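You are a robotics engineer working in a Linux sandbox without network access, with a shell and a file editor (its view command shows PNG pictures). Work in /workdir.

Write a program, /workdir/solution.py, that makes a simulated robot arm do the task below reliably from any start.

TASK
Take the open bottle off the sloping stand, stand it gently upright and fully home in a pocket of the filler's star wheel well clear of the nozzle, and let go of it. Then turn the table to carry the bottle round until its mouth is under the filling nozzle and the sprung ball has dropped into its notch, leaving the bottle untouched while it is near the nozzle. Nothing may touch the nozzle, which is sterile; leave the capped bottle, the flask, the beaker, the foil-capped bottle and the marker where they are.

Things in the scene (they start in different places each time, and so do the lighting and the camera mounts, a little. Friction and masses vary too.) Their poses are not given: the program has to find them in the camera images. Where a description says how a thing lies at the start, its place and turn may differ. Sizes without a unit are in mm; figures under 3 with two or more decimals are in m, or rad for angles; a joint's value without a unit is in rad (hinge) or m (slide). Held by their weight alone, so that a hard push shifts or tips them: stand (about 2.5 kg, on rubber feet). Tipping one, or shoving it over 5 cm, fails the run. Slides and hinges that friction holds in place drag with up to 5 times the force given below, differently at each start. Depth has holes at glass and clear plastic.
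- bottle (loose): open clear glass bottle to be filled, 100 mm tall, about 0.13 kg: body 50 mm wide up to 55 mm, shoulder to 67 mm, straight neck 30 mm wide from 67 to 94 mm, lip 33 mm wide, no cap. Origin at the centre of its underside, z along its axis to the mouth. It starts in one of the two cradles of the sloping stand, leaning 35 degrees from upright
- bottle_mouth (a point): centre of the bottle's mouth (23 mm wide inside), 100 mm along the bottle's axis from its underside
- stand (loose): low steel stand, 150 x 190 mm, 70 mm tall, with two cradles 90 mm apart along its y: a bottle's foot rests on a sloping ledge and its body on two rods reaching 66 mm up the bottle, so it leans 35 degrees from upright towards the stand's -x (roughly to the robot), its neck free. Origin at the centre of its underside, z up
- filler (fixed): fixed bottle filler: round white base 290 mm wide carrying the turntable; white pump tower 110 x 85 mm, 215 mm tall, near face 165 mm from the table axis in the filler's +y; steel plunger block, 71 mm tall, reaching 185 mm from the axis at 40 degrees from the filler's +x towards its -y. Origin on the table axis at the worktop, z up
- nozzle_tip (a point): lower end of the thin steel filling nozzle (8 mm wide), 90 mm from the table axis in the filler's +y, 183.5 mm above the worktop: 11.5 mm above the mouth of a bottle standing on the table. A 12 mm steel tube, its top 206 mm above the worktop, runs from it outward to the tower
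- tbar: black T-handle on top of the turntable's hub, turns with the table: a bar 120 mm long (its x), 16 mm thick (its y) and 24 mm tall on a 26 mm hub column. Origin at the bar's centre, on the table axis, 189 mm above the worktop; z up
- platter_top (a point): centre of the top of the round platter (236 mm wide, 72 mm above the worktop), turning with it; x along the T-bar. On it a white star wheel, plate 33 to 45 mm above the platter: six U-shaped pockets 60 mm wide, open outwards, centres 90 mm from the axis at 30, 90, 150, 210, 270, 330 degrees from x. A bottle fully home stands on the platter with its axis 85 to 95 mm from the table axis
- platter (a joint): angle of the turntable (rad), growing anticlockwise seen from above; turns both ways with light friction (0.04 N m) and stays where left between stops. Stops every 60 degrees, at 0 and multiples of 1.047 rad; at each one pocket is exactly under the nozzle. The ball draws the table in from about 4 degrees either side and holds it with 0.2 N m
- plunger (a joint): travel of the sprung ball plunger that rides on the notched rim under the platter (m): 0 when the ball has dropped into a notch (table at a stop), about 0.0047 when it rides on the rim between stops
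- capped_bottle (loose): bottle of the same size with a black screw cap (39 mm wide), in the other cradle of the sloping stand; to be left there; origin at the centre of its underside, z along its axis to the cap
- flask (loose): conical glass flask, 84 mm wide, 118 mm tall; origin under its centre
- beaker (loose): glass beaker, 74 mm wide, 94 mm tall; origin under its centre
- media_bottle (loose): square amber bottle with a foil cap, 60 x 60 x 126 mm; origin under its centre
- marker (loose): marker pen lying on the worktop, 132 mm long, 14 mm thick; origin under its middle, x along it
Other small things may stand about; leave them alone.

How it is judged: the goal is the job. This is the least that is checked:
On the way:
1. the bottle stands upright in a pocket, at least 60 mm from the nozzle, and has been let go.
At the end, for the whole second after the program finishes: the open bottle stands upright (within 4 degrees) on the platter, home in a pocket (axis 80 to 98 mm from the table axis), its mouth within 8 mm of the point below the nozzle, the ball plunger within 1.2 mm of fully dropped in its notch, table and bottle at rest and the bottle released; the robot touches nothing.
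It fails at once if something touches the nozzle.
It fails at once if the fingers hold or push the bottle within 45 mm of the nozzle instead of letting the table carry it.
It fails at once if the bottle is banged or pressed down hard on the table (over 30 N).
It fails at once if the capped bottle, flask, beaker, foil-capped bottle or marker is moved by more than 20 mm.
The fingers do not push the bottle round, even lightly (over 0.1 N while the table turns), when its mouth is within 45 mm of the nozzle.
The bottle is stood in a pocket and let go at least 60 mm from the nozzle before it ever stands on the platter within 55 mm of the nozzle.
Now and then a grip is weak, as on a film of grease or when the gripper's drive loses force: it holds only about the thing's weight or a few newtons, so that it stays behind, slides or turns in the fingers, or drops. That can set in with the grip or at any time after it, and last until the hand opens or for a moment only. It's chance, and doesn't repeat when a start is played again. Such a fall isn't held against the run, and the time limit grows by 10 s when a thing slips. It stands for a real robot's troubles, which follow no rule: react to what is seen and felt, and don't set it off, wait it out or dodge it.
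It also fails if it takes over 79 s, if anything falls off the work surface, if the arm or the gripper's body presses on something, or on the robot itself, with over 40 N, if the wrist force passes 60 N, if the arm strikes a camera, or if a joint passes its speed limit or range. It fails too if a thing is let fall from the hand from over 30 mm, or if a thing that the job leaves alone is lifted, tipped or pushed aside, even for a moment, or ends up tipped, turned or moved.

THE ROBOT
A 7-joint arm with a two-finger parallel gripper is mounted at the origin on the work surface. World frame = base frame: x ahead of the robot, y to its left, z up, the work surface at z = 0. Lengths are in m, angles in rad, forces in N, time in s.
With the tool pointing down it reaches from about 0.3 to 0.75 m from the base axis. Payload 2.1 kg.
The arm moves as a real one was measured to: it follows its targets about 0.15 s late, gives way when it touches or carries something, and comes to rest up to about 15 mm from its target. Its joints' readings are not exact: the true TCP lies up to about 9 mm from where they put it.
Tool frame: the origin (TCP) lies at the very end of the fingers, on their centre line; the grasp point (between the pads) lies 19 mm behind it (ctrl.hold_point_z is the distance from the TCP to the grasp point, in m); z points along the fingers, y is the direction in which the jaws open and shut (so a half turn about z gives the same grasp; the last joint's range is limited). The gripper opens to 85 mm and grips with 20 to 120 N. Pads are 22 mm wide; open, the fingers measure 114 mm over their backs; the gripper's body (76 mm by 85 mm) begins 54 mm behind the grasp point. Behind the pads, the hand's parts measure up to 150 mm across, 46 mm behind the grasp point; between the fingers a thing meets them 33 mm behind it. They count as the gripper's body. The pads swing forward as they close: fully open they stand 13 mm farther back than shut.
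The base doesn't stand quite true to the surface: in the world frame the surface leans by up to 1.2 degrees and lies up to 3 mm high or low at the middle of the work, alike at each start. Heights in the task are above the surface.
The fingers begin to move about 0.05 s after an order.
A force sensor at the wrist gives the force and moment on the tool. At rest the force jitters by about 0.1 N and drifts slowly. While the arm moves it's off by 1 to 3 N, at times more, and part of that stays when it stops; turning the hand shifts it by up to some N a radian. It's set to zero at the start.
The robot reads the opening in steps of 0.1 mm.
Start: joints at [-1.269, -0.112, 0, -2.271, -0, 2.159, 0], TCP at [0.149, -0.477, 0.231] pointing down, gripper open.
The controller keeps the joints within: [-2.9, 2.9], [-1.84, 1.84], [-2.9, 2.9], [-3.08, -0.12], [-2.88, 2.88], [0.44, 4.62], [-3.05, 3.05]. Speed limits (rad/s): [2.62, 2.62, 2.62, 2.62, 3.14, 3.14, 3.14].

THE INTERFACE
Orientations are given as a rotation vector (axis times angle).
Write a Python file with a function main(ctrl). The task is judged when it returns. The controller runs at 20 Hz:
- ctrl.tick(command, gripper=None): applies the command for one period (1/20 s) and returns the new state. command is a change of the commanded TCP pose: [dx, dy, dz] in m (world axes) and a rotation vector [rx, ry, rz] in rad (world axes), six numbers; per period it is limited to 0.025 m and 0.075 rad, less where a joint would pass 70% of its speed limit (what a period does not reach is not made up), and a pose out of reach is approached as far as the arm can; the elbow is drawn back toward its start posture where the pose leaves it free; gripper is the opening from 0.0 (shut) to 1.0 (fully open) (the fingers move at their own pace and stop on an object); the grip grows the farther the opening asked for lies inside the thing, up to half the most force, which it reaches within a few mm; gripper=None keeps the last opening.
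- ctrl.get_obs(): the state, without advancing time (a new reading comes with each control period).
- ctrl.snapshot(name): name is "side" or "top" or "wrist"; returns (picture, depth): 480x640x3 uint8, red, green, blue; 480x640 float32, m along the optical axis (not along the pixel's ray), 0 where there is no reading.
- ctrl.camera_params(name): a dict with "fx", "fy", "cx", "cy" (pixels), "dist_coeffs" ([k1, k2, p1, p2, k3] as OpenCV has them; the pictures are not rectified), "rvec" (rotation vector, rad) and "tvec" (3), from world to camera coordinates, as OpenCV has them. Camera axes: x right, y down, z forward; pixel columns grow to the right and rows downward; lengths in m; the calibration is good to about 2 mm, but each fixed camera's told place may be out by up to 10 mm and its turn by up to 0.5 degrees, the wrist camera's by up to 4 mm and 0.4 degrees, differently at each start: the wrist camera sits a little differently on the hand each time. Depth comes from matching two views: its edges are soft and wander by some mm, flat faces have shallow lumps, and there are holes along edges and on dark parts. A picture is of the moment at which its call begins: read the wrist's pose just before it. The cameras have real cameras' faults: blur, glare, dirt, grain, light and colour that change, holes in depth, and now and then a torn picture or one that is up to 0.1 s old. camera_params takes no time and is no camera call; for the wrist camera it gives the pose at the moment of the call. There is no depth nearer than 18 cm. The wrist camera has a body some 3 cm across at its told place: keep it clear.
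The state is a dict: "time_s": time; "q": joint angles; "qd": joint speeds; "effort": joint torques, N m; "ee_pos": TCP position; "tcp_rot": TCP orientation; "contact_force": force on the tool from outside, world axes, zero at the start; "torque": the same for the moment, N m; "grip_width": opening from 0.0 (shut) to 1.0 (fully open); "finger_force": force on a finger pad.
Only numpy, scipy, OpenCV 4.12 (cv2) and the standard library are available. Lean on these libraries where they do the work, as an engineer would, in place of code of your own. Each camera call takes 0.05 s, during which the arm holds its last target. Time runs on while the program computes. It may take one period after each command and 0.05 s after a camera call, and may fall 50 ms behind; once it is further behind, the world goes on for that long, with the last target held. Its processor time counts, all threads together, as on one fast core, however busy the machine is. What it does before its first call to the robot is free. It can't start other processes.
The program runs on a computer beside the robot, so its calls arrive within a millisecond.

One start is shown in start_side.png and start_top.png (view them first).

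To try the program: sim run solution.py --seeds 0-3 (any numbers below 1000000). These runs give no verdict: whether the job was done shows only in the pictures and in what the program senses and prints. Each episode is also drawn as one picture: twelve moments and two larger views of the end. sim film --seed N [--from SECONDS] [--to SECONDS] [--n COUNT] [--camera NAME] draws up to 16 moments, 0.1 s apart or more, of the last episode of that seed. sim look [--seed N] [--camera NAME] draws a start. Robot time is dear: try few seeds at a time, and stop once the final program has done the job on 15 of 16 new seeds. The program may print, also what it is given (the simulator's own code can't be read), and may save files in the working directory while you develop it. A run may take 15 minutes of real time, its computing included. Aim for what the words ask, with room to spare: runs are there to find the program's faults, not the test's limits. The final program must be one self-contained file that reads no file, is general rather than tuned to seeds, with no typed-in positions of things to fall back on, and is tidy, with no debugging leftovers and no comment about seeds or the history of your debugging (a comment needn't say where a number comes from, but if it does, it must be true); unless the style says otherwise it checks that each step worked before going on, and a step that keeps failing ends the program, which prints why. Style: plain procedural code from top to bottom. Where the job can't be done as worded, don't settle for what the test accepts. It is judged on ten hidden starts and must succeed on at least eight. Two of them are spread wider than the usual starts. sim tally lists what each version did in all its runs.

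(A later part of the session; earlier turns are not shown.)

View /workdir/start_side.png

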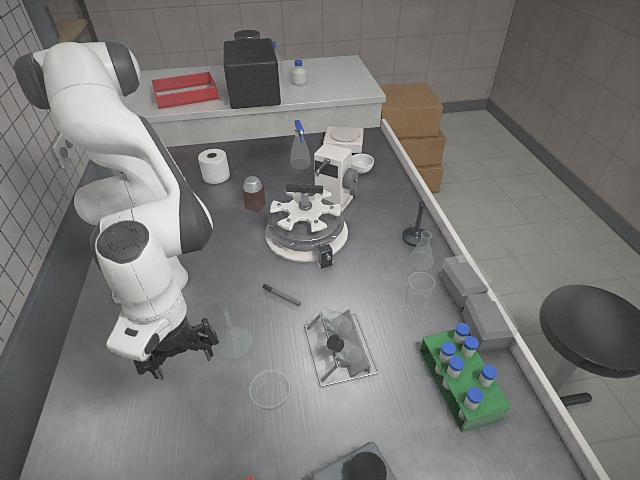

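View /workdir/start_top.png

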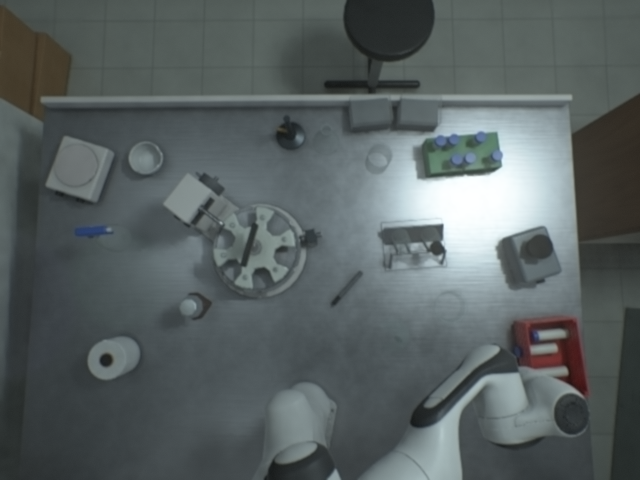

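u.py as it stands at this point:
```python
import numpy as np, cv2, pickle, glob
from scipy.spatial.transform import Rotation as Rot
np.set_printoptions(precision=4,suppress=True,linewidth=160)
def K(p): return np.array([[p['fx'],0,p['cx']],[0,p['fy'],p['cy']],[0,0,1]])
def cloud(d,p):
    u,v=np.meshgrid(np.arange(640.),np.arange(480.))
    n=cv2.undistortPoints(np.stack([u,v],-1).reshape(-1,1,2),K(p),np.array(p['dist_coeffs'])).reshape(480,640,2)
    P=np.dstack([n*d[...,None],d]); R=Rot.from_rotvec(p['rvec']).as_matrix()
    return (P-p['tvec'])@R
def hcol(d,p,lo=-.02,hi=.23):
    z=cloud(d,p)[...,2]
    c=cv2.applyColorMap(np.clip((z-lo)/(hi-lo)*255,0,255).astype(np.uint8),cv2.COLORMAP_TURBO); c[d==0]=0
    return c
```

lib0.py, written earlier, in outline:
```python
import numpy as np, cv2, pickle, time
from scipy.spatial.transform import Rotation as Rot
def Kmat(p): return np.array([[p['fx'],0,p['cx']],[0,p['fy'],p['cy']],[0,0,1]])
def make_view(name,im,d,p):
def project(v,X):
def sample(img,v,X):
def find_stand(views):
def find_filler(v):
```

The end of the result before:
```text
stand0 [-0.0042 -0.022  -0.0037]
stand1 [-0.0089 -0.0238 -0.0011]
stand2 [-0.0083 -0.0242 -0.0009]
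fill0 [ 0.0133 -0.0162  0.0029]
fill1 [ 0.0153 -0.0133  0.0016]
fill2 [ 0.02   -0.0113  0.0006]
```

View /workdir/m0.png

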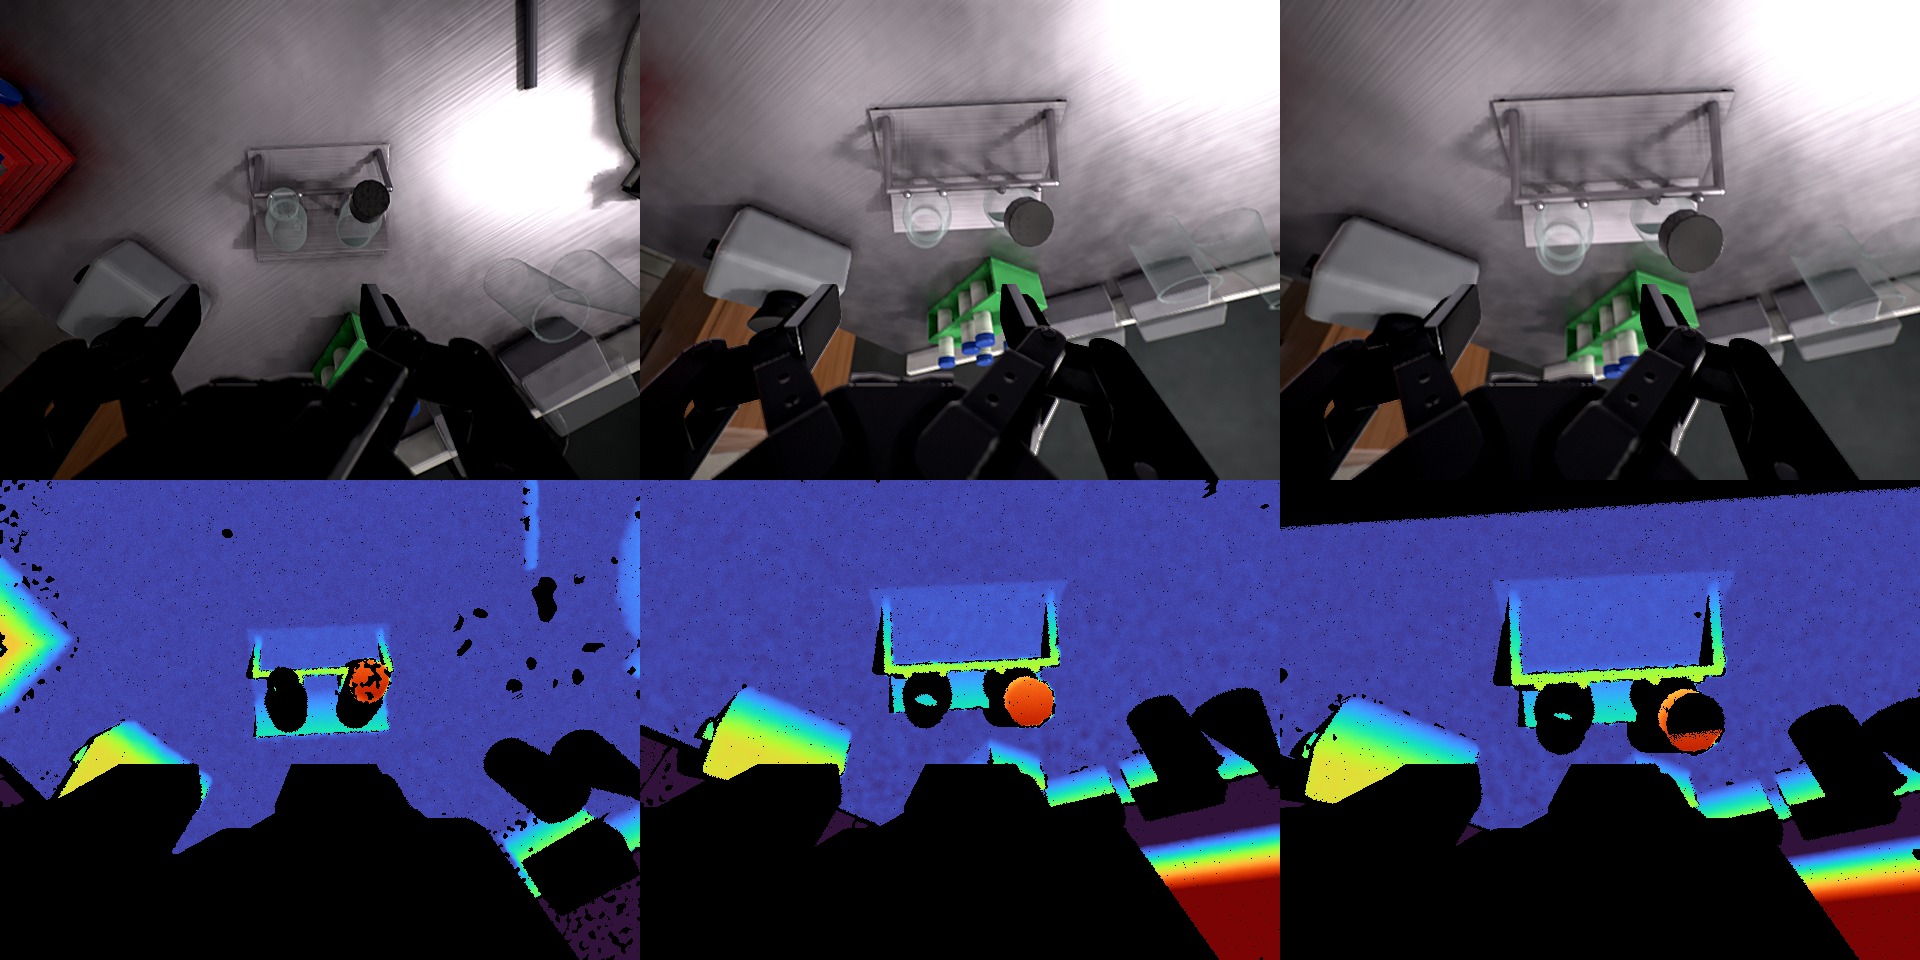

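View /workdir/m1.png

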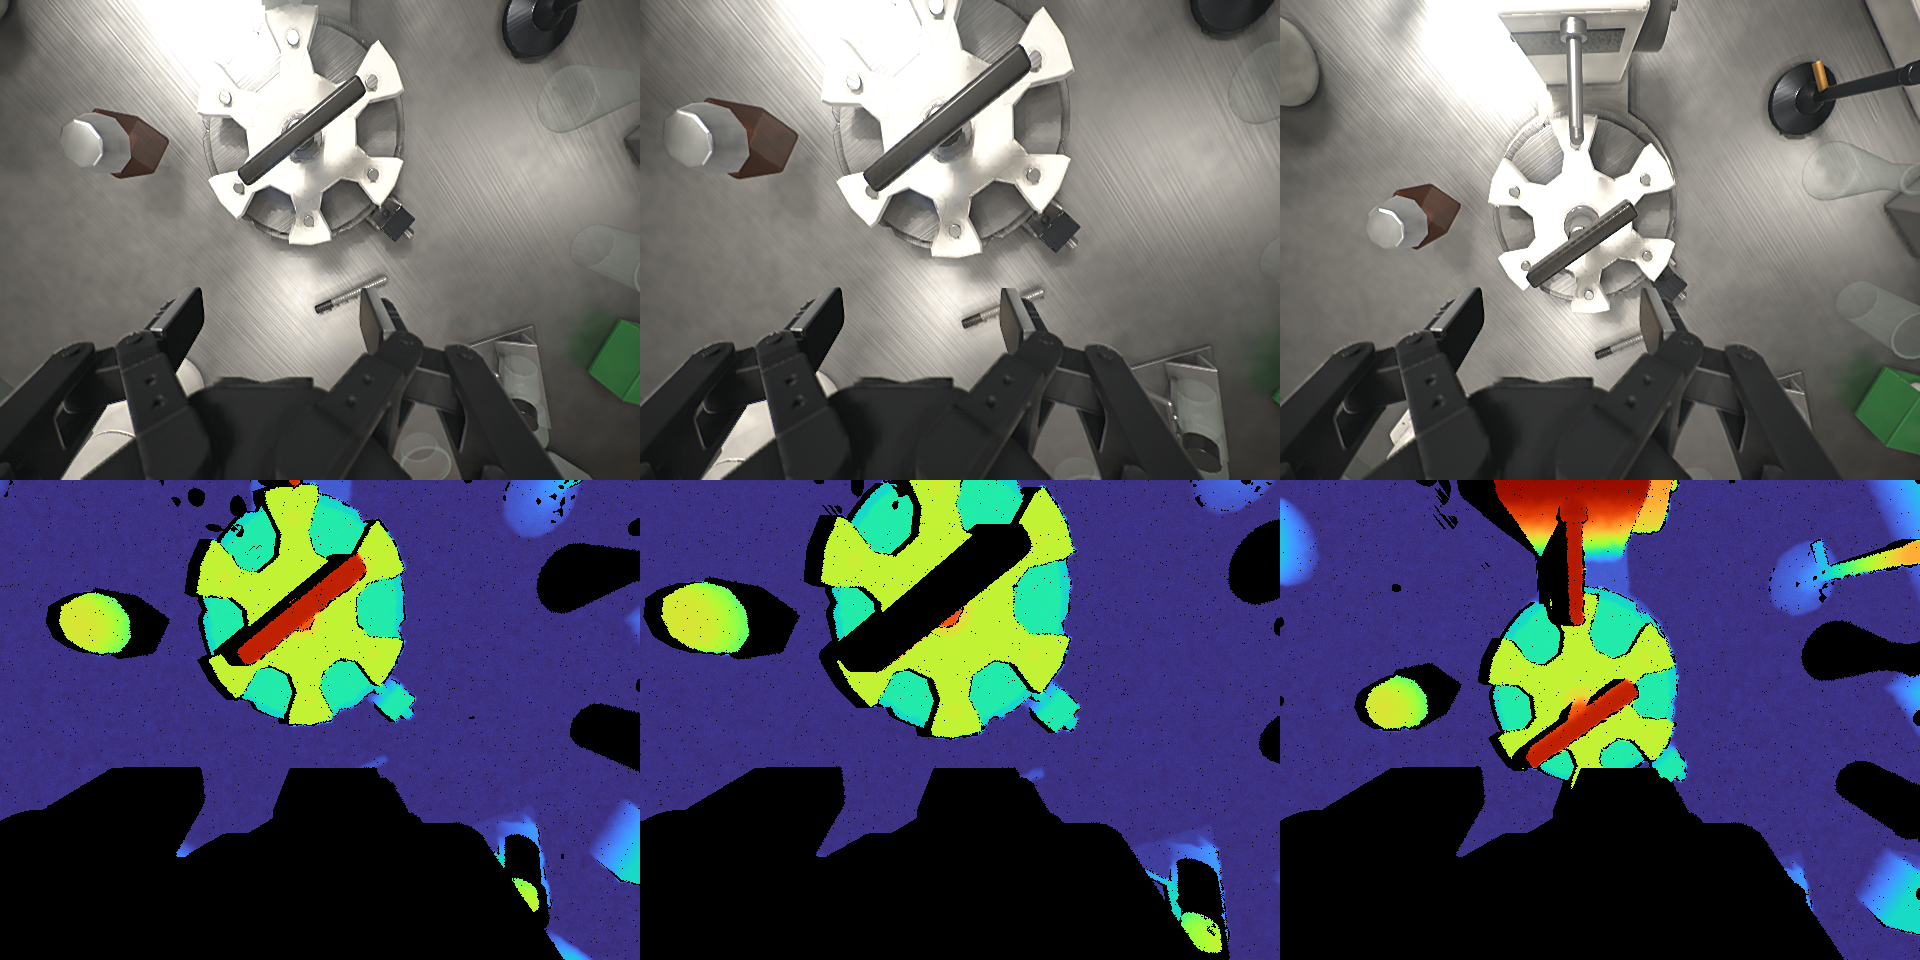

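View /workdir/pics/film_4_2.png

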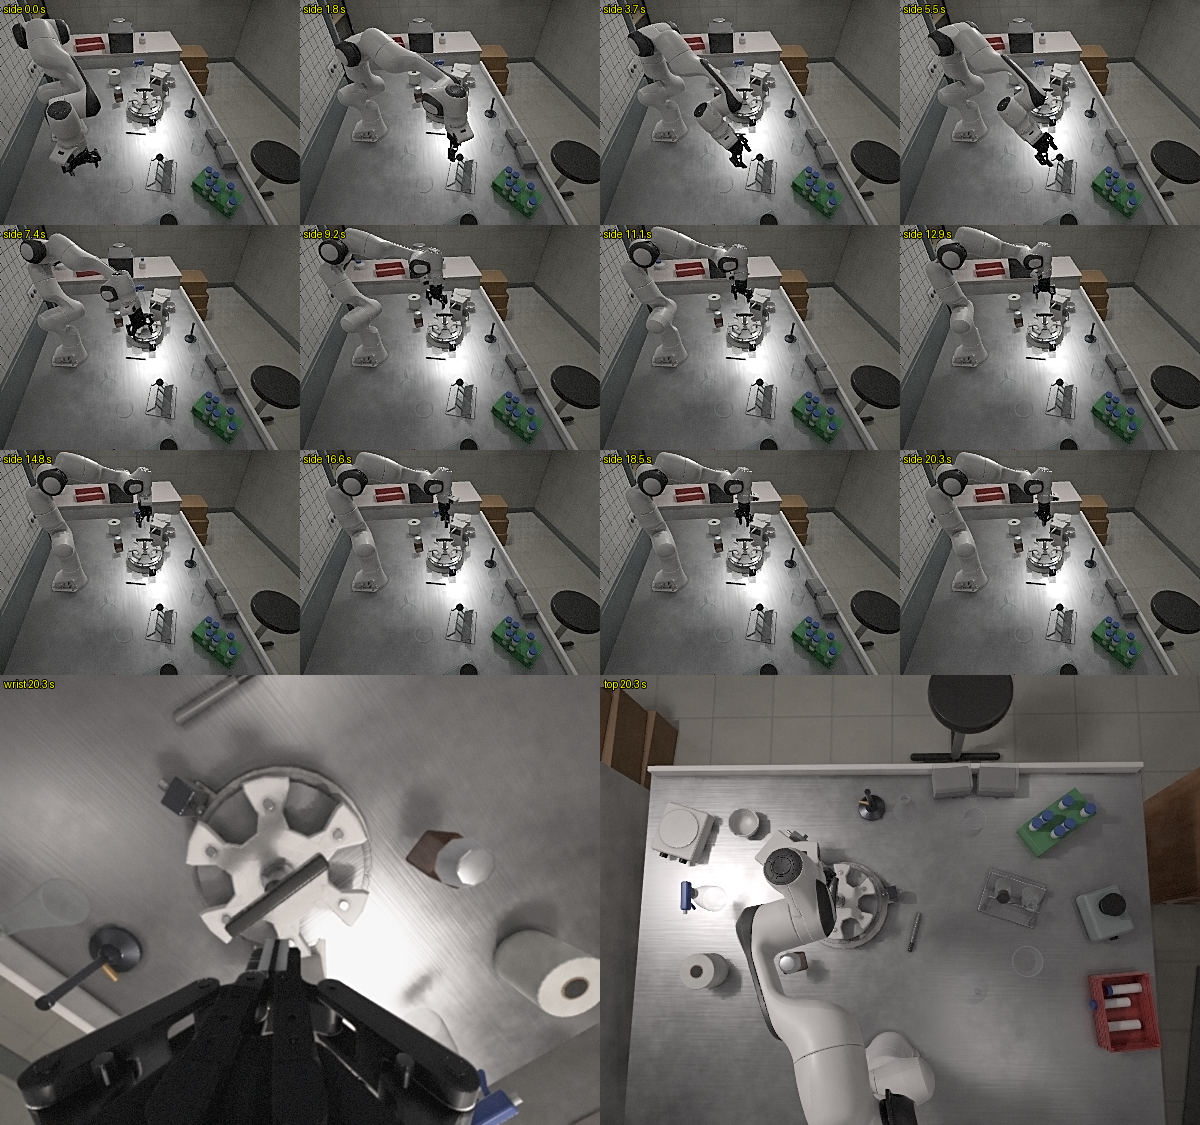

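```bash
cd /workdir; cat > t4.py <<'E'
from u import *
from lib0 import *
rows=[]
for f in sorted(glob.glob('data/p1_*')):
  SN,LOG=pickle.load(open(f,'rb'));T=[]
  for tag,n,im,d,p,o in SN:
    v=make_view(n,im,d,p)
    if tag=='start' and n=='top': _,c,ty=find_filler(v)
    s=''
    if n=='wrist' and 'fill' in tag:
        h=v['h'];P=v['P'];r=np.hypot(P[...,0]-c[0],P[...,1]-c[1])
        s=[np.nanmedian(h[(r<.11)&(abs(h-k)<.012)]).round(4) for k in(.072,.117,.201)]
        m=(r<.08)&(abs(h-.201)<.006)
        if m.sum()>100: s+=[P[m].mean(0)]
        # ortho
        G=np.stack(np.meshgrid(np.arange(-.15,.15,.0005)+c[0],np.arange(-.15,.15,.0005)+c[1],[.117]),-1)[:,:,0]
        if tag in('fill0','fill2','fill4'):
          hh=sample(np.nan_to_num(h),v,G);col=cv2.applyColorMap(np.clip(hh/.23*255,0,255).astype(np.uint8),cv2.COLORMAP_TURBO);col[hh==0]=0
          T.append(cv2.addWeighted(col,.4,sample(im,v,G),.6,0))
    if n=='wrist':
        Rt=Rot.from_rotvec(o['tcp_rot']).as_matrix()
        hole=(d==0); col=hole[250:330,170:200].mean(1); 
        s=(s,Rt.T@(v['c']-o['ee_pos']),250+np.argmax(col>.8))
    print(tag,n,v['pl'],s)
  rows.append(np.hstack(T))
cv2.imwrite('m.png',np.vstack(rows))
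for p,r,o in LOG[60:130:2]: print(round(o['time_s'],2),p,o['ee_pos']-p,(Rot.from_rotvec(o['tcp_rot'])*Rot.from_rotvec(r).inv()).as_rotvec(),o['contact_force'],o['torque'])
E
python3 t4.py
```

View /workdir/m.png

```text
start top [-0.0065  0.0041  0.0101] 
start side [-0.001   0.0012 -0.0054] 
start wrist [-0.0173 -0.0162 -0.0015] ('', array([-0.073 , -0.0141, -0.1414]), np.int64(284))
stand0 wrist [-0.0042 -0.022  -0.0037] ('', array([-0.073 , -0.0141, -0.1414]), np.int64(284))
stand1 wrist [-0.0089 -0.0238 -0.0011] ('', array([-0.073 , -0.0141, -0.1414]), np.int64(284))
stand2 wrist [-0.0083 -0.0242 -0.0009] ('', array([-0.073 , -0.0141, -0.1414]), np.int64(284))
fill0 wrist [ 0.0121 -0.015   0.0005] ([np.float64(0.0718), np.float64(0.1168), np.float64(0.2003), array([0.6116, 0.135 , 0.2061], dtype=float32)], array([-0.073 , -0.0141, -0.1414]), np.int64(284))
fill0 side [ 0.0007  0.0009 -0.0061] 
fill1 wrist [ 0.0123 -0.0122  0.0003] ([np.float64(0.0719), np.float64(0.1168), np.float64(nan)], array([-0.073 , -0.0141, -0.1414]), np.int64(284))
fill2 wrist [ 0.0156 -0.0109  0.0002] ([np.float64(0.0718), np.float64(0.1167), np.float64(0.2002), array([0.6134, 0.1373, 0.2081], dtype=float32)], array([-0.073 , -0.0141, -0.1414]), np.int64(284))
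fill3 wrist [ 0.0199 -0.0119 -0.0022] ([np.float64(0.0718), np.float64(0.1167), np.float64(0.2004), array([0.6083, 0.1363, 0.2085], dtype=float32)], array([-0.073 , -0.0141, -0.1414]), np.int64(284))
fill4 wrist [ 0.0209 -0.0063 -0.0034] ([np.float64(0.0718), np.float64(0.1167), np.float64(0.2), array([0.613 , 0.1349, 0.2083], dtype=float32)], array([-0.073 , -0.0141, -0.1414]), np.int64(284))
shut wrist [ 0.0206 -0.0066 -0.0033] ('', array([-0.073 , -0.0141, -0.1414]), np.int64(293))
start top [-0.0018  0.0105  0.0051] 
start side [ 0.0052  0.011  -0.0012] 
start wrist [-0.0116 -0.0127 -0.0008] ('', array([-0.073 , -0.0141, -0.1414]), np.int64(287))
stand0 wrist [-0.0024 -0.0157 -0.0016] ('', array([-0.073 , -0.014 , -0.1414]), np.int64(287))
stand1 wrist [-0.0083 -0.0173  0.002 ] ('', array([-0.073 , -0.014 , -0.1414]), np.int64(287))
stand2 wrist [-0.008  -0.0171  0.002 ] ('', array([-0.073 , -0.0141, -0.1414]), np.int64(287))
fill0 wrist [ 0.0133 -0.0162  0.0029] ([np.float64(0.0714), np.float64(0.1161), np.float64(0.1991), array([0.4847, 0.1457, 0.2061], dtype=float32)], array([-0.073 , -0.0141, -0.1414]), np.int64(287))
fill0 side [ 0.0056  0.0098 -0.0017] 
fill1 wrist [ 0.0153 -0.0133  0.0016] ([np.float64(0.0714), np.float64(0.1161), np.float64(nan)], array([-0.073 , -0.0141, -0.1414]), np.int64(287))
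fill2 wrist [ 0.02   -0.0113  0.0006] ([np.float64(0.0713), np.float64(0.1161), np.float64(0.1992), array([0.4895, 0.1485, 0.2076], dtype=float32)], array([-0.073 , -0.014 , -0.1415]), np.int64(287))
fill3 wrist [ 0.021  -0.0045 -0.001 ] ([np.float64(0.0713), np.float64(0.116), np.float64(0.1991), array([0.4822, 0.1508, 0.2074], dtype=float32)], array([-0.073 , -0.0141, -0.1414]), np.int64(287))
fill4 wrist [ 0.0158 -0.0036  0.0015] ([np.float64(0.0714), np.float64(0.1161), np.float64(0.199), array([0.4843, 0.1522, 0.2075], dtype=float32)], array([-0.073 , -0.0141, -0.1414]), np.int64(287))
shut wrist [ 0.0157 -0.0037  0.0016] ('', array([-0.073 , -0.0141, -0.1414]), np.int64(301))
3.37 [ 0.4357 -0.4211  0.1899] [ 0.0142 -0.006   0.0004] [0.0802 0.1177 0.0044] [-0.9969  0.233   0.4021] [ 0.1717  0.5888 -0.0128]
3.47 [ 0.4325 -0.42    0.1862] [ 0.0089 -0.0027 -0.0023] [0.0657 0.0836 0.0031] [-1.7812  1.324   0.1354] [0.2292 0.6882 0.0013]
3.57 [ 0.4315 -0.4196  0.185 ] [ 0.0033 -0.0005 -0.0056] [0.0461 0.0467 0.0017] [-1.3556  1.8367 -0.1469] [ 0.2698  0.7784 -0.0096]
3.67 [ 0.4315 -0.4196  0.185 ] [ 0.0001  0.0001 -0.0074] [0.0309 0.0194 0.0023] [-1.3384  0.8947 -0.2216] [ 0.2883  0.8084 -0.007 ]
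3.77 [ 0.4315 -0.4196  0.185 ] [-0.0001 -0.0004 -0.0067] [0.0256 0.0093 0.0028] [-0.9815  1.083   0.1789] [ 0.2534  0.7734 -0.0116]
3.87 [ 0.4315 -0.4196  0.185 ] [ 0.0002 -0.0006 -0.0055] [0.0244 0.0063 0.0019] [-0.2949  0.7651  0.7032] [ 0.2497  0.7288 -0.0002]
3.97 [ 0.4315 -0.4196  0.185 ] [ 0.0003 -0.0008 -0.0045] [0.0235 0.0049 0.0012] [-0.3739  0.8239  0.5242] [ 0.256   0.7352 -0.007 ]
4.07 [ 0.4315 -0.4196  0.185 ] [ 0.0004 -0.0007 -0.0043] [0.0235 0.0045 0.001 ] [-0.1092  0.6793  0.2045] [ 0.256   0.7491 -0.0104]
4.22 [ 0.4382 -0.422   0.1747] [-0.0058  0.0023  0.0059] [0.024  0.004  0.0014] [-0.2365  0.827   0.3651] [ 0.2411  0.7351 -0.0259]
4.32 [ 0.4517 -0.4269  0.1543] [-0.0181  0.0087  0.0254] [0.0255 0.0007 0.0023] [-0.6087  0.5876  1.9498] [ 0.2018  0.6962 -0.0316]
4.42 [ 0.4584 -0.4294  0.144 ] [-0.0203  0.0137  0.0275] [ 0.0269 -0.0028  0.0058] [-2.1165  0.8216  1.3972] [ 0.252   0.7463 -0.0013]
4.52 [ 0.4584 -0.4294  0.144 ] [-0.0119  0.0135  0.0118] [0.0277 0.0004 0.0096] [-0.9297  1.5606  1.071 ] [0.2819 0.7256 0.0239]
4.62 [ 0.4584 -0.4294  0.144 ] [-0.0058  0.0097 -0.0019] [0.0285 0.0079 0.0089] [ 0.5279  0.3939 -0.1262] [0.2785 0.7465 0.0088]
4.72 [ 0.4584 -0.4294  0.144 ] [-0.003   0.0051 -0.0071] [0.027  0.0097 0.0055] [ 0.4242  0.2073 -0.1247] [ 0.2316  0.7552 -0.0189]
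4.82 [ 0.4584 -0.4294  0.144 ] [-0.0013  0.0032 -0.0057] [0.0245 0.0065 0.004 ] [0.1091 1.283  0.436 ] [ 0.2437  0.7107 -0.0059]
4.92 [ 0.4584 -0.4294  0.144 ] [-0.0004  0.0023 -0.0044] [0.023  0.0042 0.0032] [-0.2252  0.5659  0.4281] [ 0.2402  0.7167 -0.0181]
5.07 [ 0.4571 -0.4289  0.1505] [ 0.001   0.0017 -0.0108] [0.0232 0.0038 0.0027] [-0.4891  0.7473  0.1908] [ 0.2562  0.747  -0.0009]
5.17 [ 0.4533 -0.4276  0.1687] [ 0.0049  0.     -0.0278] [0.0215 0.0026 0.0026] [-0.4184  0.8015 -1.0329] [0.3103 0.8013 0.0113]
5.27 [ 0.4479 -0.4256  0.1949] [ 0.0107 -0.0061 -0.0447] [0.0052 0.0004 0.0065] [-0.002   1.6158 -1.783 ] [0.3608 0.8524 0.0288]
5.37 [ 0.4419 -0.4234  0.2241] [ 0.0168 -0.0173 -0.051 ] [-0.0201 -0.0033  0.0008] [-0.3903  1.106  -2.1204] [ 0.2721  0.8201 -0.0439]
5.47 [ 0.4365 -0.4214  0.2503] [ 0.0215 -0.0228 -0.0451] [-0.0324 -0.0121 -0.001 ] [-0.02    0.0949 -0.4392] [ 0.2644  0.7363 -0.0352]
5.57 [ 0.4328 -0.4201  0.2685] [ 0.0209 -0.0215 -0.0291] [-0.034  -0.0204  0.0008] [-0.9144  1.3516  1.2882] [ 0.2433  0.6956 -0.0258]
5.67 [ 0.4315 -0.4196  0.275 ] [ 0.0149 -0.0156 -0.0079] [-0.0306 -0.0244  0.0033] [-0.1414  0.4105  1.2342] [ 0.2586  0.671  -0.0195]
5.77 [ 0.4314 -0.4185  0.275 ] [ 0.0077 -0.01    0.007 ] [-0.0274 -0.024   0.0087] [-0.6343  0.5967  3.1342] [0.2746 0.6921 0.003 ]
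5.87 [ 0.4314 -0.4154  0.2751] [ 0.0028 -0.0088  0.0079] [-0.0269 -0.0193  0.0189] [-1.2669  0.2085  1.4435] [ 0.2725  0.757  -0.0036]
5.97 [ 0.4313 -0.4102  0.2752] [ 0.0012 -0.0104  0.0023] [-0.024  -0.0124  0.0342] [-1.0806  0.8811 -0.1554] [ 0.2815  0.7978 -0.0186]
6.07 [ 0.4312 -0.4029  0.2755] [ 0.0022 -0.0132 -0.0015] [-0.0209 -0.0089  0.0518] [-1.0996  0.6996  0.5789] [ 0.2706  0.7671 -0.0103]
6.17 [ 0.4311 -0.3937  0.2757] [ 0.0046 -0.0172 -0.0036] [-0.0177 -0.0077  0.0698] [-0.2491  0.3041  0.4257] [ 0.249   0.735  -0.0169]
6.27 [ 0.431  -0.3826  0.2761] [ 0.0062 -0.0206 -0.0047] [-0.0143 -0.007   0.0871] [-0.2227 -0.9895  0.2061] [ 0.2372  0.7244 -0.0362]
6.37 [ 0.4308 -0.3697  0.2764] [ 0.0072 -0.0226 -0.0049] [-0.0116 -0.0062  0.1035] [-0.4418  1.3103  0.1963] [ 0.2307  0.7015 -0.0294]
6.47 [ 0.4306 -0.3551  0.2769] [ 0.0082 -0.0239 -0.0045] [-0.0122 -0.0061  0.1177] [0.1063 0.9199 0.6969] [ 0.2448  0.6976 -0.0339]
6.57 [ 0.4304 -0.339   0.2774] [ 0.0097 -0.0243 -0.004 ] [-0.0141 -0.0072  0.131 ] [ 0.5998  0.3251 -0.1129] [ 0.2559  0.6566 -0.0337]
6.67 [ 0.4302 -0.3214  0.2779] [ 0.0114 -0.0243 -0.0036] [-0.0166 -0.0095  0.1435] [-0.9192 -0.2294 -0.5132] [0.2917 0.6412 0.0035]
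6.77 [ 0.43   -0.3025  0.2784] [ 0.0129 -0.0258 -0.0028] [-0.0239 -0.0141  0.1528] [0.9738 0.8812 0.1569] [ 0.3051  0.6107 -0.0125]
6.87 [ 0.4297 -0.2825  0.279 ] [ 0.0148 -0.0283 -0.0017] [-0.036  -0.0226  0.1602] [0.3128 0.3169 1.392 ] [ 0.2888  0.582  -0.0219]
numpy/lib/_nanfunctions_impl.py:1214: RuntimeWarning: Mean of empty slice
  return np.nanmean(a, axis, out=out, keepdims=keepdims)
```

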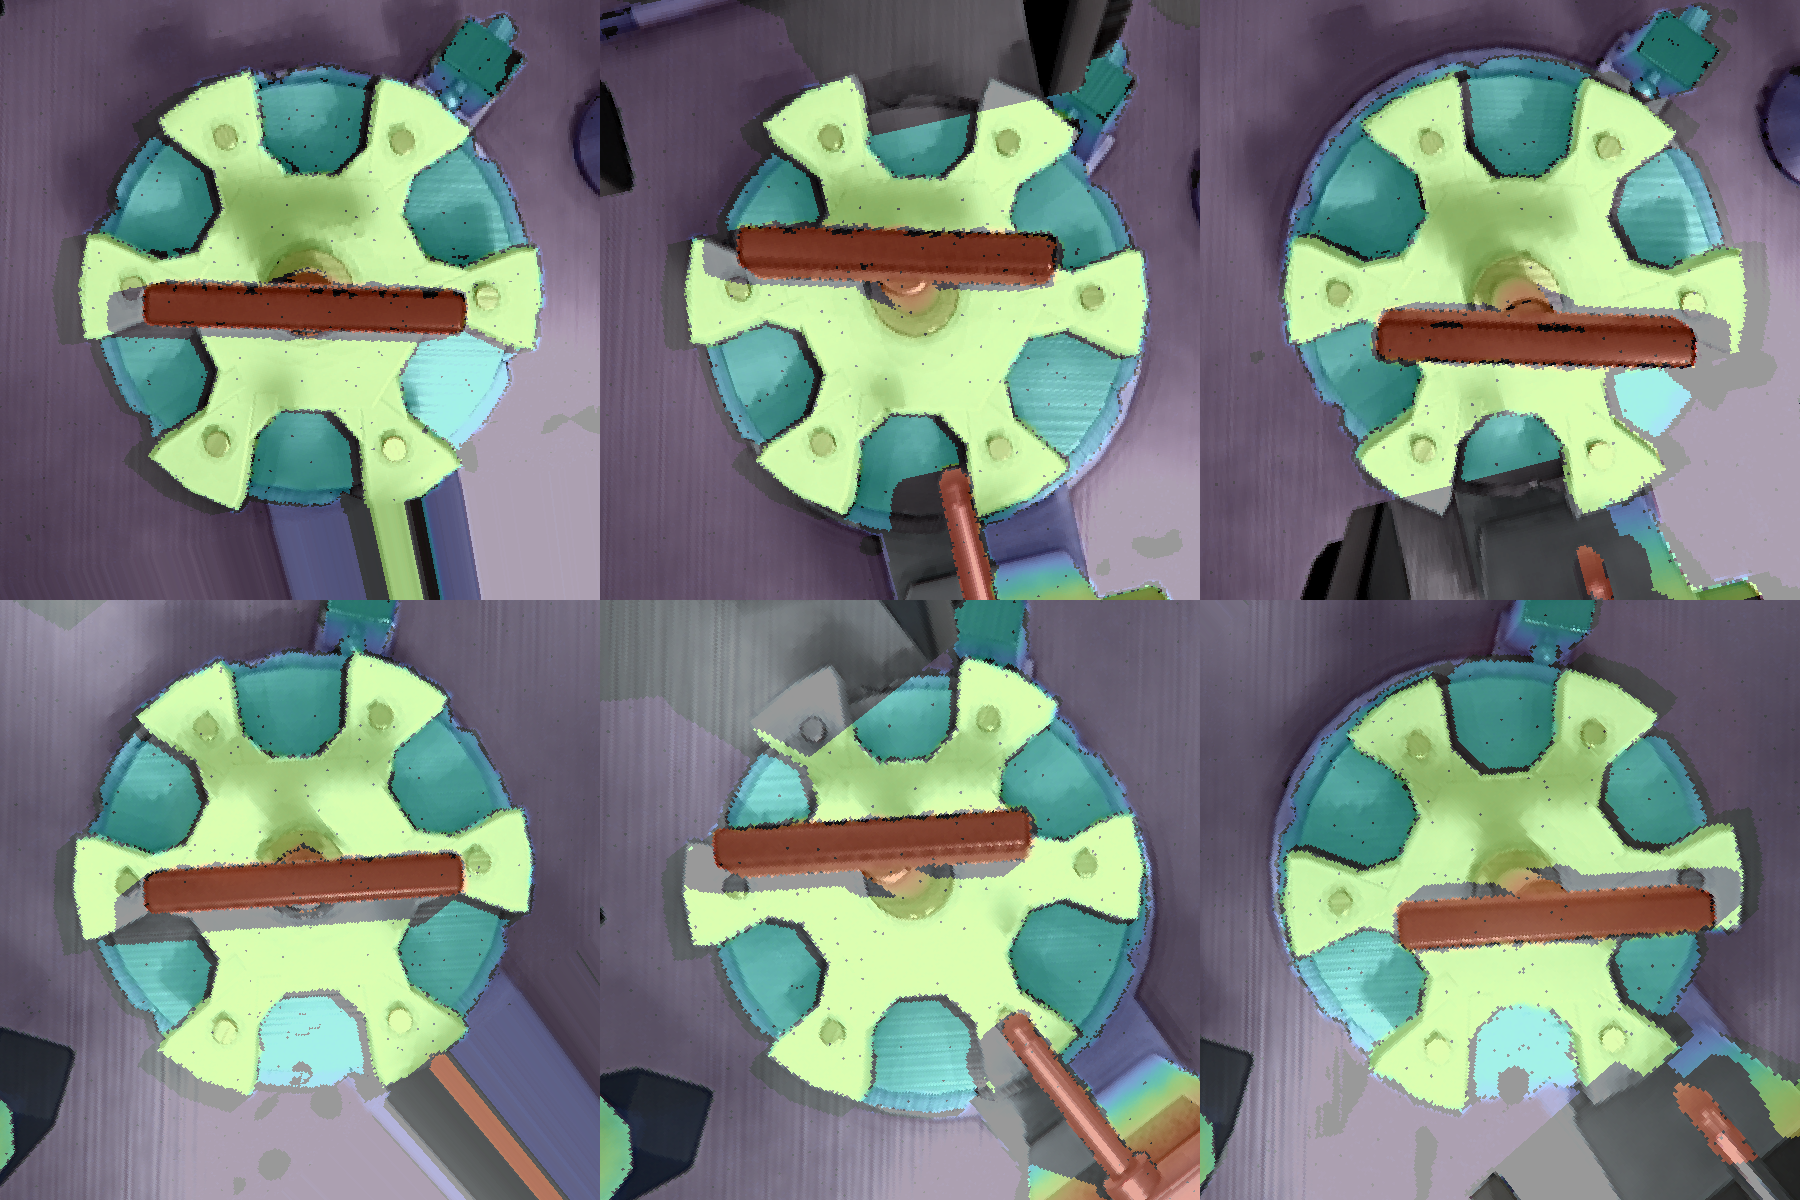

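```bash
cd /workdir; cat > per.py <<'E'
import numpy as np
import cv2
from scipy.ndimage import map_coordinates
from scipy.optimize import least_squares
from scipy.spatial.transform import Rotation as Rot

UP = np.array([0.0, 0.0, 1.0])
LEAN = np.radians(35)
CRADLE_PITCH = 0.090
CRADLE_FOOT_HEIGHT = 0.029
BOTTLE_HEIGHT = 0.100
BODY_RINGS = [(0.0, 0.025), (0.055, 0.025), (0.067, 0.015)]
NECK_RINGS = [(0.067, 0.015), (0.094, 0.0165), (0.100, 0.0165)]
CAP_RINGS = [(0.084, 0.0195), (0.102, 0.0195)]
PLATTER_HEIGHT = 0.072
WHEEL_HEIGHT = 0.117
WHEEL_RADIUS = 0.115
POCKET_CIRCLE = 0.090
POCKET_RADIUS = 0.030
TBAR_TOP = 0.201
TUBE_TOP = 0.206
STOP = np.pi / 3


def unit(v):
    return v / np.linalg.norm(v)


def wrap(angle, period=2 * np.pi):
    return (angle + period / 2) % period - period / 2


def heading(angle):
    return np.array([np.cos(angle), np.sin(angle), 0.0])


def turn_between(a, b):
    return Rot.align_vectors(b, a)[0]


def pixel_rays(params):
    matrix = np.array([[params["fx"], 0, params["cx"]], [0, params["fy"], params["cy"]], [0, 0, 1]])
    pixels = np.stack(np.meshgrid(np.arange(640.0), np.arange(480.0)), -1).reshape(-1, 1, 2)
    rays = cv2.undistortPoints(pixels, matrix, np.asarray(params["dist_coeffs"], float))
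    return np.dstack([rays.reshape(480, 640, 2), np.ones((480, 640))]).astype(np.float32)

RAYS = {}

def make_view(name, depth, params):
    if name not in RAYS:
        RAYS[name] = pixel_rays(params)
    to_camera = Rot.from_rotvec(params["rvec"]).as_matrix()
    eye = -to_camera.T @ params["tvec"]
    coarse = (RAYS[name][::5, ::5] * depth[::5, ::5, None])[depth[::5, ::5] > 0] @ to_camera + eye
    coarse = coarse[(abs(coarse[:, 2]) < 0.035) & (coarse[:, 0] > 0.1) & (coarse[:, 0] < 0.85) & (abs(coarse[:, 1]) < 0.65)]
    basis = np.c_[coarse[:, :2], np.ones(len(coarse))]
    keep = abs(coarse[:, 2] - np.median(coarse[:, 2])) < 0.015
    for band in (0.012, 0.008, 0.005, 0.004, 0.003, 0.003):
        plane = np.linalg.lstsq(basis[keep], coarse[keep, 2], rcond=None)[0]
        keep = abs(coarse[:, 2] - basis @ plane) < band
    tilt = turn_between(UP, unit(np.r_[-plane[:2], 1.0]))
    origin = plane[2] * UP
    to_camera = to_camera @ tilt.as_matrix()
    eye = tilt.inv().apply(eye - origin)
    rays = RAYS[name] @ to_camera.astype(np.float32)
    points = rays * depth[..., None] + eye.astype(np.float32)
    return dict(params=params, to_camera=to_camera, eye=eye, tilt=tilt, origin=origin, rays=rays, points=points,
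                hole=depth == 0, height=np.where(depth > 0, points[..., 2], -1.0))

def to_base(view, point):
    return view["tilt"].apply(point) + view["origin"]

def from_base(view, point):
    return view["tilt"].inv().apply(point - view["origin"])

def project(view, points):
    p = view["params"]
    local = (points - view["eye"]) @ view["to_camera"].T
    flat = local[..., :2] / local[..., 2:]
    r2 = (flat ** 2).sum(-1, keepdims=True)
    k1, k2 = p["dist_coeffs"][:2]
    return flat * (1 + k1 * r2 + k2 * r2 ** 2) * [p["fx"], p["fy"]] + [p["cx"], p["cy"]]

def wheel_distance(xy, centre, pocket_angle):
    offset = xy - centre
    radius = np.hypot(*offset.T)
    angle = wrap(np.arctan2(offset[:, 1], offset[:, 0]) - pocket_angle, STOP)
    along, across = radius * np.cos(angle), radius * np.sin(angle)
    to_pocket = POCKET_RADIUS - np.hypot(np.minimum(along - POCKET_CIRCLE, 0), across)
    return np.maximum(radius - WHEEL_RADIUS, to_pocket)

def fit_wheel(view, guess):
    near = np.hypot(view["points"][..., 0] - guess[0], view["points"][..., 1] - guess[1]) < 0.14
    top = near & (abs(view["height"] - WHEEL_HEIGHT) < 0.008)
    level = np.median(view["height"][top])
    top = cv2.medianBlur((near & (abs(view["height"] - level) < 0.005)).astype(np.uint8), 3)
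    low = ((view["height"] > -0.02) & (view["height"] < level - 0.02)).astype(np.uint8)
    edge = (cv2.morphologyEx(top, cv2.MORPH_GRADIENT, np.ones((2, 2)), anchor=(0,0)) > 0) & (cv2.dilate(low, np.ones((9, 25))) > 0)
    v,u=np.nonzero(edge[:-1,:-1])
    rays = (view["rays"][v,u]+view["rays"][v+1,u+1])/2
    xy = (view["eye"] + rays * ((level - view["eye"][2]) / rays[:, 2:]))[:, :2]
    angles = np.linspace(0, STOP, 20, endpoint=False)
    start = min(angles, key=lambda a: np.minimum(abs(wheel_distance(xy, guess[:2], a)), 0.01).sum())
    x = np.r_[guess[:2], start, 0.0]
    for scale in (0.005, 0.001):
        fit = least_squares(lambda x: wheel_distance(xy, x[:2], x[2]) - x[3], x, loss="cauchy", f_scale=scale, x_scale=[1, 1, 10, 1], ftol=1e-4)
        x = fit.x
    return np.r_[x[:2], level], x[2], x[3], (abs(fit.fun) < 0.002).sum(), len(xy)

def ring_points(rings):
    angle = np.linspace(0, 2 * np.pi, 48, endpoint=False)
    levels = np.unique(np.r_[[h for h, _ in rings], np.arange(rings[0][0], rings[-1][0], 0.005)])
    radii = np.interp(levels, *zip(*rings))
    return np.concatenate([np.c_[r * np.cos(angle), r * np.sin(angle), np.full(48, h)] for h, r in zip(levels, radii)])

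OPEN_PARTS = [ring_points(BODY_RINGS), ring_points(NECK_RINGS)]
CAPPED_PARTS = [ring_points(BODY_RINGS), ring_points(CAP_RINGS)]

def place(points, foot, axis):
    x = unit(np.cross([0.0, 1.0, 0.0], axis))
    return foot + points @ np.array([x, np.cross(axis, x), axis])

def outline(view, parts, foot, axis):
    pixels = [project(view, place(part, foot, axis)) for part in parts]
    hulls = [cv2.convexHull(p.astype(np.float32)) for p in pixels]
    points, pixels = np.concatenate(parts), np.concatenate(pixels)
    inside = np.array([max(cv2.pointPolygonTest(h, tuple(p), True) for h in hulls) for p in pixels])
    return points[inside < 0.1]

def edge_distance(mask):
    mask = cv2.medianBlur(mask.astype(np.uint8), 3)
    outside = cv2.distanceTransform(1 - mask, cv2.DIST_L2, 5)
    inside = cv2.distanceTransform(mask, cv2.DIST_L2, 5)
    return np.where(mask, 0.5 - inside, outside - 0.5)

def fit_stand(view, foot, yaw, side, free=False):
    field = edge_distance(view["hole"] | (view["height"] > 0.085))
    def poses(x):
        axis = np.cos(LEAN) * UP - np.sin(LEAN) * heading(x[2])
        foot = np.r_[x[:2], CRADLE_FOOT_HEIGHT+x[3]*free]
        return [(OPEN_PARTS, foot, axis), (CAPPED_PARTS, foot + side * CRADLE_PITCH * heading(x[2] + np.pi / 2), axis)]
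    x = np.r_[foot[:2], yaw,0]
    for scale in (6.0, 2.0, 0.8):
        rims = [outline(view, *pose) for pose in poses(x)]
        def miss(x):
            px = np.concatenate([project(view, place(rim, f, a)) for rim, (_, f, a) in zip(rims, poses(x))])
            return map_coordinates(field, px.T[::-1], order=1, mode="nearest")
        fit = least_squares(miss, x, loss="cauchy", f_scale=scale, x_scale=[1, 1, 10,1], ftol=1e-3)
        x = fit.x
    px = np.concatenate([project(view, place(rim, f, a)) for rim, (_, f, a) in zip(rims, poses(x))])
    return x, (abs(fit.fun)<1.5).mean(), np.median(fit.fun), px
E
cat > t5.py <<'E'
from u import *
import lib0,time
from per import *
rows=[]
for f in sorted(glob.glob('data/p1_*')):
  SN,LOG=pickle.load(open(f,'rb'));T=[]
  V=[lib0.make_view(*s[1:5]) for s in SN[:2]]
  _,c,ty=lib0.find_filler(V[0]);_,foot,yaw,side=lib0.find_stand(V);print(c,ty,foot,yaw)
  for tag,n,im,d,p,o in SN:
    if n!='wrist':continue
    t=time.time();v=make_view(n,d,p)
    if 'fill' in tag:
        r=fit_wheel(v,c);P=v['points'][v['height']>.195]-r[0];rr=np.hypot(P[:,0],P[:,1]);Q=P[(rr>.095)&(rr<.145)&(P[:,2]<.1)]
        print(tag,to_base(v,r[0]),np.degrees(r[1]),r[2:],'tube',np.degrees(np.arctan2(Q[:,1],Q[:,0]).mean()) if len(Q) else None,o['ee_pos'],round(time.time()-t,3))
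    if 'stand' in tag:
      for free in(0,1):
        x,q,m,px=fit_stand(v,foot,yaw,side,free);a=np.cos(LEAN) * UP - np.sin(LEAN) * heading(x[2])
        print(tag,x,q,m,to_base(v,np.r_[x[:2],.029+x[3]]+a*.1),round(time.time()-t,3))
      cap=v['points'][(v['height']>.09)&(np.linalg.norm(v['points']-foot,axis=-1)<.2)];print('cap',np.percentile(cap[:,2],[5,50,95]), np.median((cap-np.r_[x[:2],.029])@a))
      I=cv2.resize(np.where(v['hole'][...,None],im//3,im),None,fx=3,fy=3,interpolation=0)
      for u in px: cv2.circle(I,tuple(np.int32(u*3+1)),1,(0,255,0),-1)
      T.append(I[450:900,700:1340])
  rows.append(np.hstack(T))
cv2.imwrite('m.png',np.vstack(rows))
E
python3 t5.py
```

View /workdir/m.png

```text
[0.6075 0.1375] 1.3395174499105897 [ 0.4974 -0.46    0.0293] -0.5235987755982988
stand0 [ 0.4789 -0.4592 -0.4901  0.    ] 0.8775510204081632 0.09689235 [ 0.4288 -0.4297  0.1148] 0.126
stand0 [ 0.4805 -0.4597 -0.4927 -0.0051] 0.9086294416243654 -0.15559937 [ 0.4304 -0.4301  0.1097] 0.218
cap [0.0988 0.1085 0.1168] 0.09787271177076905
stand1 [ 0.478  -0.4525 -0.5059  0.    ] 0.5906735751295337 0.64407086 [ 0.4289 -0.4221  0.1158] 0.104
stand1 [ 0.482  -0.4544 -0.508  -0.0053] 0.7552083333333334 0.016799059 [ 0.4329 -0.424   0.1105] 0.194
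cap [0.0954 0.1065 0.1156] 0.09905990189663486
stand2 [ 0.4795 -0.4526 -0.5027  0.    ] 0.47150259067357514 0.68035984 [ 0.4302 -0.4222  0.1163] 0.123
stand2 [ 0.4827 -0.4543 -0.5068 -0.0053] 0.7653061224489796 -0.014801744 [ 0.4335 -0.4238  0.111 ] 0.223
cap [0.0918 0.1126 0.1165] 0.09847853130915205
fill0 [0.6117 0.1338 0.1226] 31.51403535247895 (np.float64(-0.000960214230013729), np.int64(1114), 1387) tube None [0.5904 0.0476 0.2886] 0.045
fill1 [0.6112 0.1355 0.1229] 31.637081132164273 (np.float64(-0.0010110825174468319), np.int64(951), 1268) tube None [0.5859 0.0486 0.238 ] 0.039
fill2 [0.6147 0.1355 0.125 ] 31.267350294734644 (np.float64(-0.0010171603560159242), np.int64(868), 1116) tube 76.28400040951436 [0.6106 0.1353 0.2976] 0.039
fill3 [0.6145 0.1346 0.1251] 31.513818022281644 (np.float64(-0.0009652432029477349), np.int64(873), 1128) tube 76.56548562462181 [0.6121 0.1346 0.2994] 0.043
fill4 [0.6155 0.1351 0.1252] 31.433626888103444 (np.float64(-0.0009352935627955177), np.int64(884), 1135) tube 74.40375591598601 [0.6116 0.1358 0.2991] 0.041
[0.4825 0.1575] 0.8773442002911307 [ 0.5339 -0.4569  0.0293] -0.3490658503988659
stand0 [ 0.5193 -0.4613 -0.2908  0.    ] 0.8142857142857143 0.15041417 [ 0.4646 -0.4431  0.115 ] 0.087
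stand0 [ 0.522  -0.4617 -0.2939 -0.0071] 0.9333333333333333 -0.2058605 [ 0.4674 -0.4434  0.1079] 0.153
cap [0.0988 0.1076 0.1163] 0.09789196013520274
stand1 [ 0.5174 -0.4549 -0.3065  0.    ] 0.5215311004784688 0.5826529 [ 0.4636 -0.4357  0.1164] 0.096
stand1 [ 0.5228 -0.4564 -0.2992 -0.0068] 0.7053140096618358 -0.13923113 [ 0.4689 -0.4377  0.1096] 0.17
cap [0.095  0.1061 0.1153] 0.09898719375984663
stand2 [ 0.5178 -0.4549 -0.3052  0.    ] 0.47761194029850745 0.5339553 [ 0.464  -0.4358  0.1163] 0.097
stand2 [ 0.5234 -0.4563 -0.3005 -0.0067] 0.764102564102564 -0.11411114 [ 0.4694 -0.4376  0.1095] 0.183
cap [0.0927 0.1097 0.1157] 0.09885610694485512
fill0 [0.4831 0.1444 0.123 ] 26.392944400081696 (np.float64(-0.0013004764112164566), np.int64(1058), 1388) tube None [0.4236 0.0869 0.2887] 0.036
fill1 [0.4835 0.1472 0.123 ] 26.56784110321396 (np.float64(-0.0012230699301561763), np.int64(990), 1311) tube None [0.4207 0.0884 0.238 ] 0.035
fill2 [0.4881 0.1468 0.1248] 26.3125852321889 (np.float64(-0.0014305743865922831), np.int64(772), 1094) tube 52.37112506815216 [0.4845 0.1584 0.2964] 0.042
fill3 [0.4914 0.149  0.1247] 26.29308121377614 (np.float64(-0.0012270079123740526), np.int64(808), 1087) tube 52.791423131802425 [0.4833 0.1594 0.2996] 0.034
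fill4 [0.4895 0.1521 0.1248] 26.26129693021982 (np.float64(-0.001259878197707303), np.int64(864), 1187) tube 52.76138171822892 [0.483  0.1602 0.2997] 0.028
```

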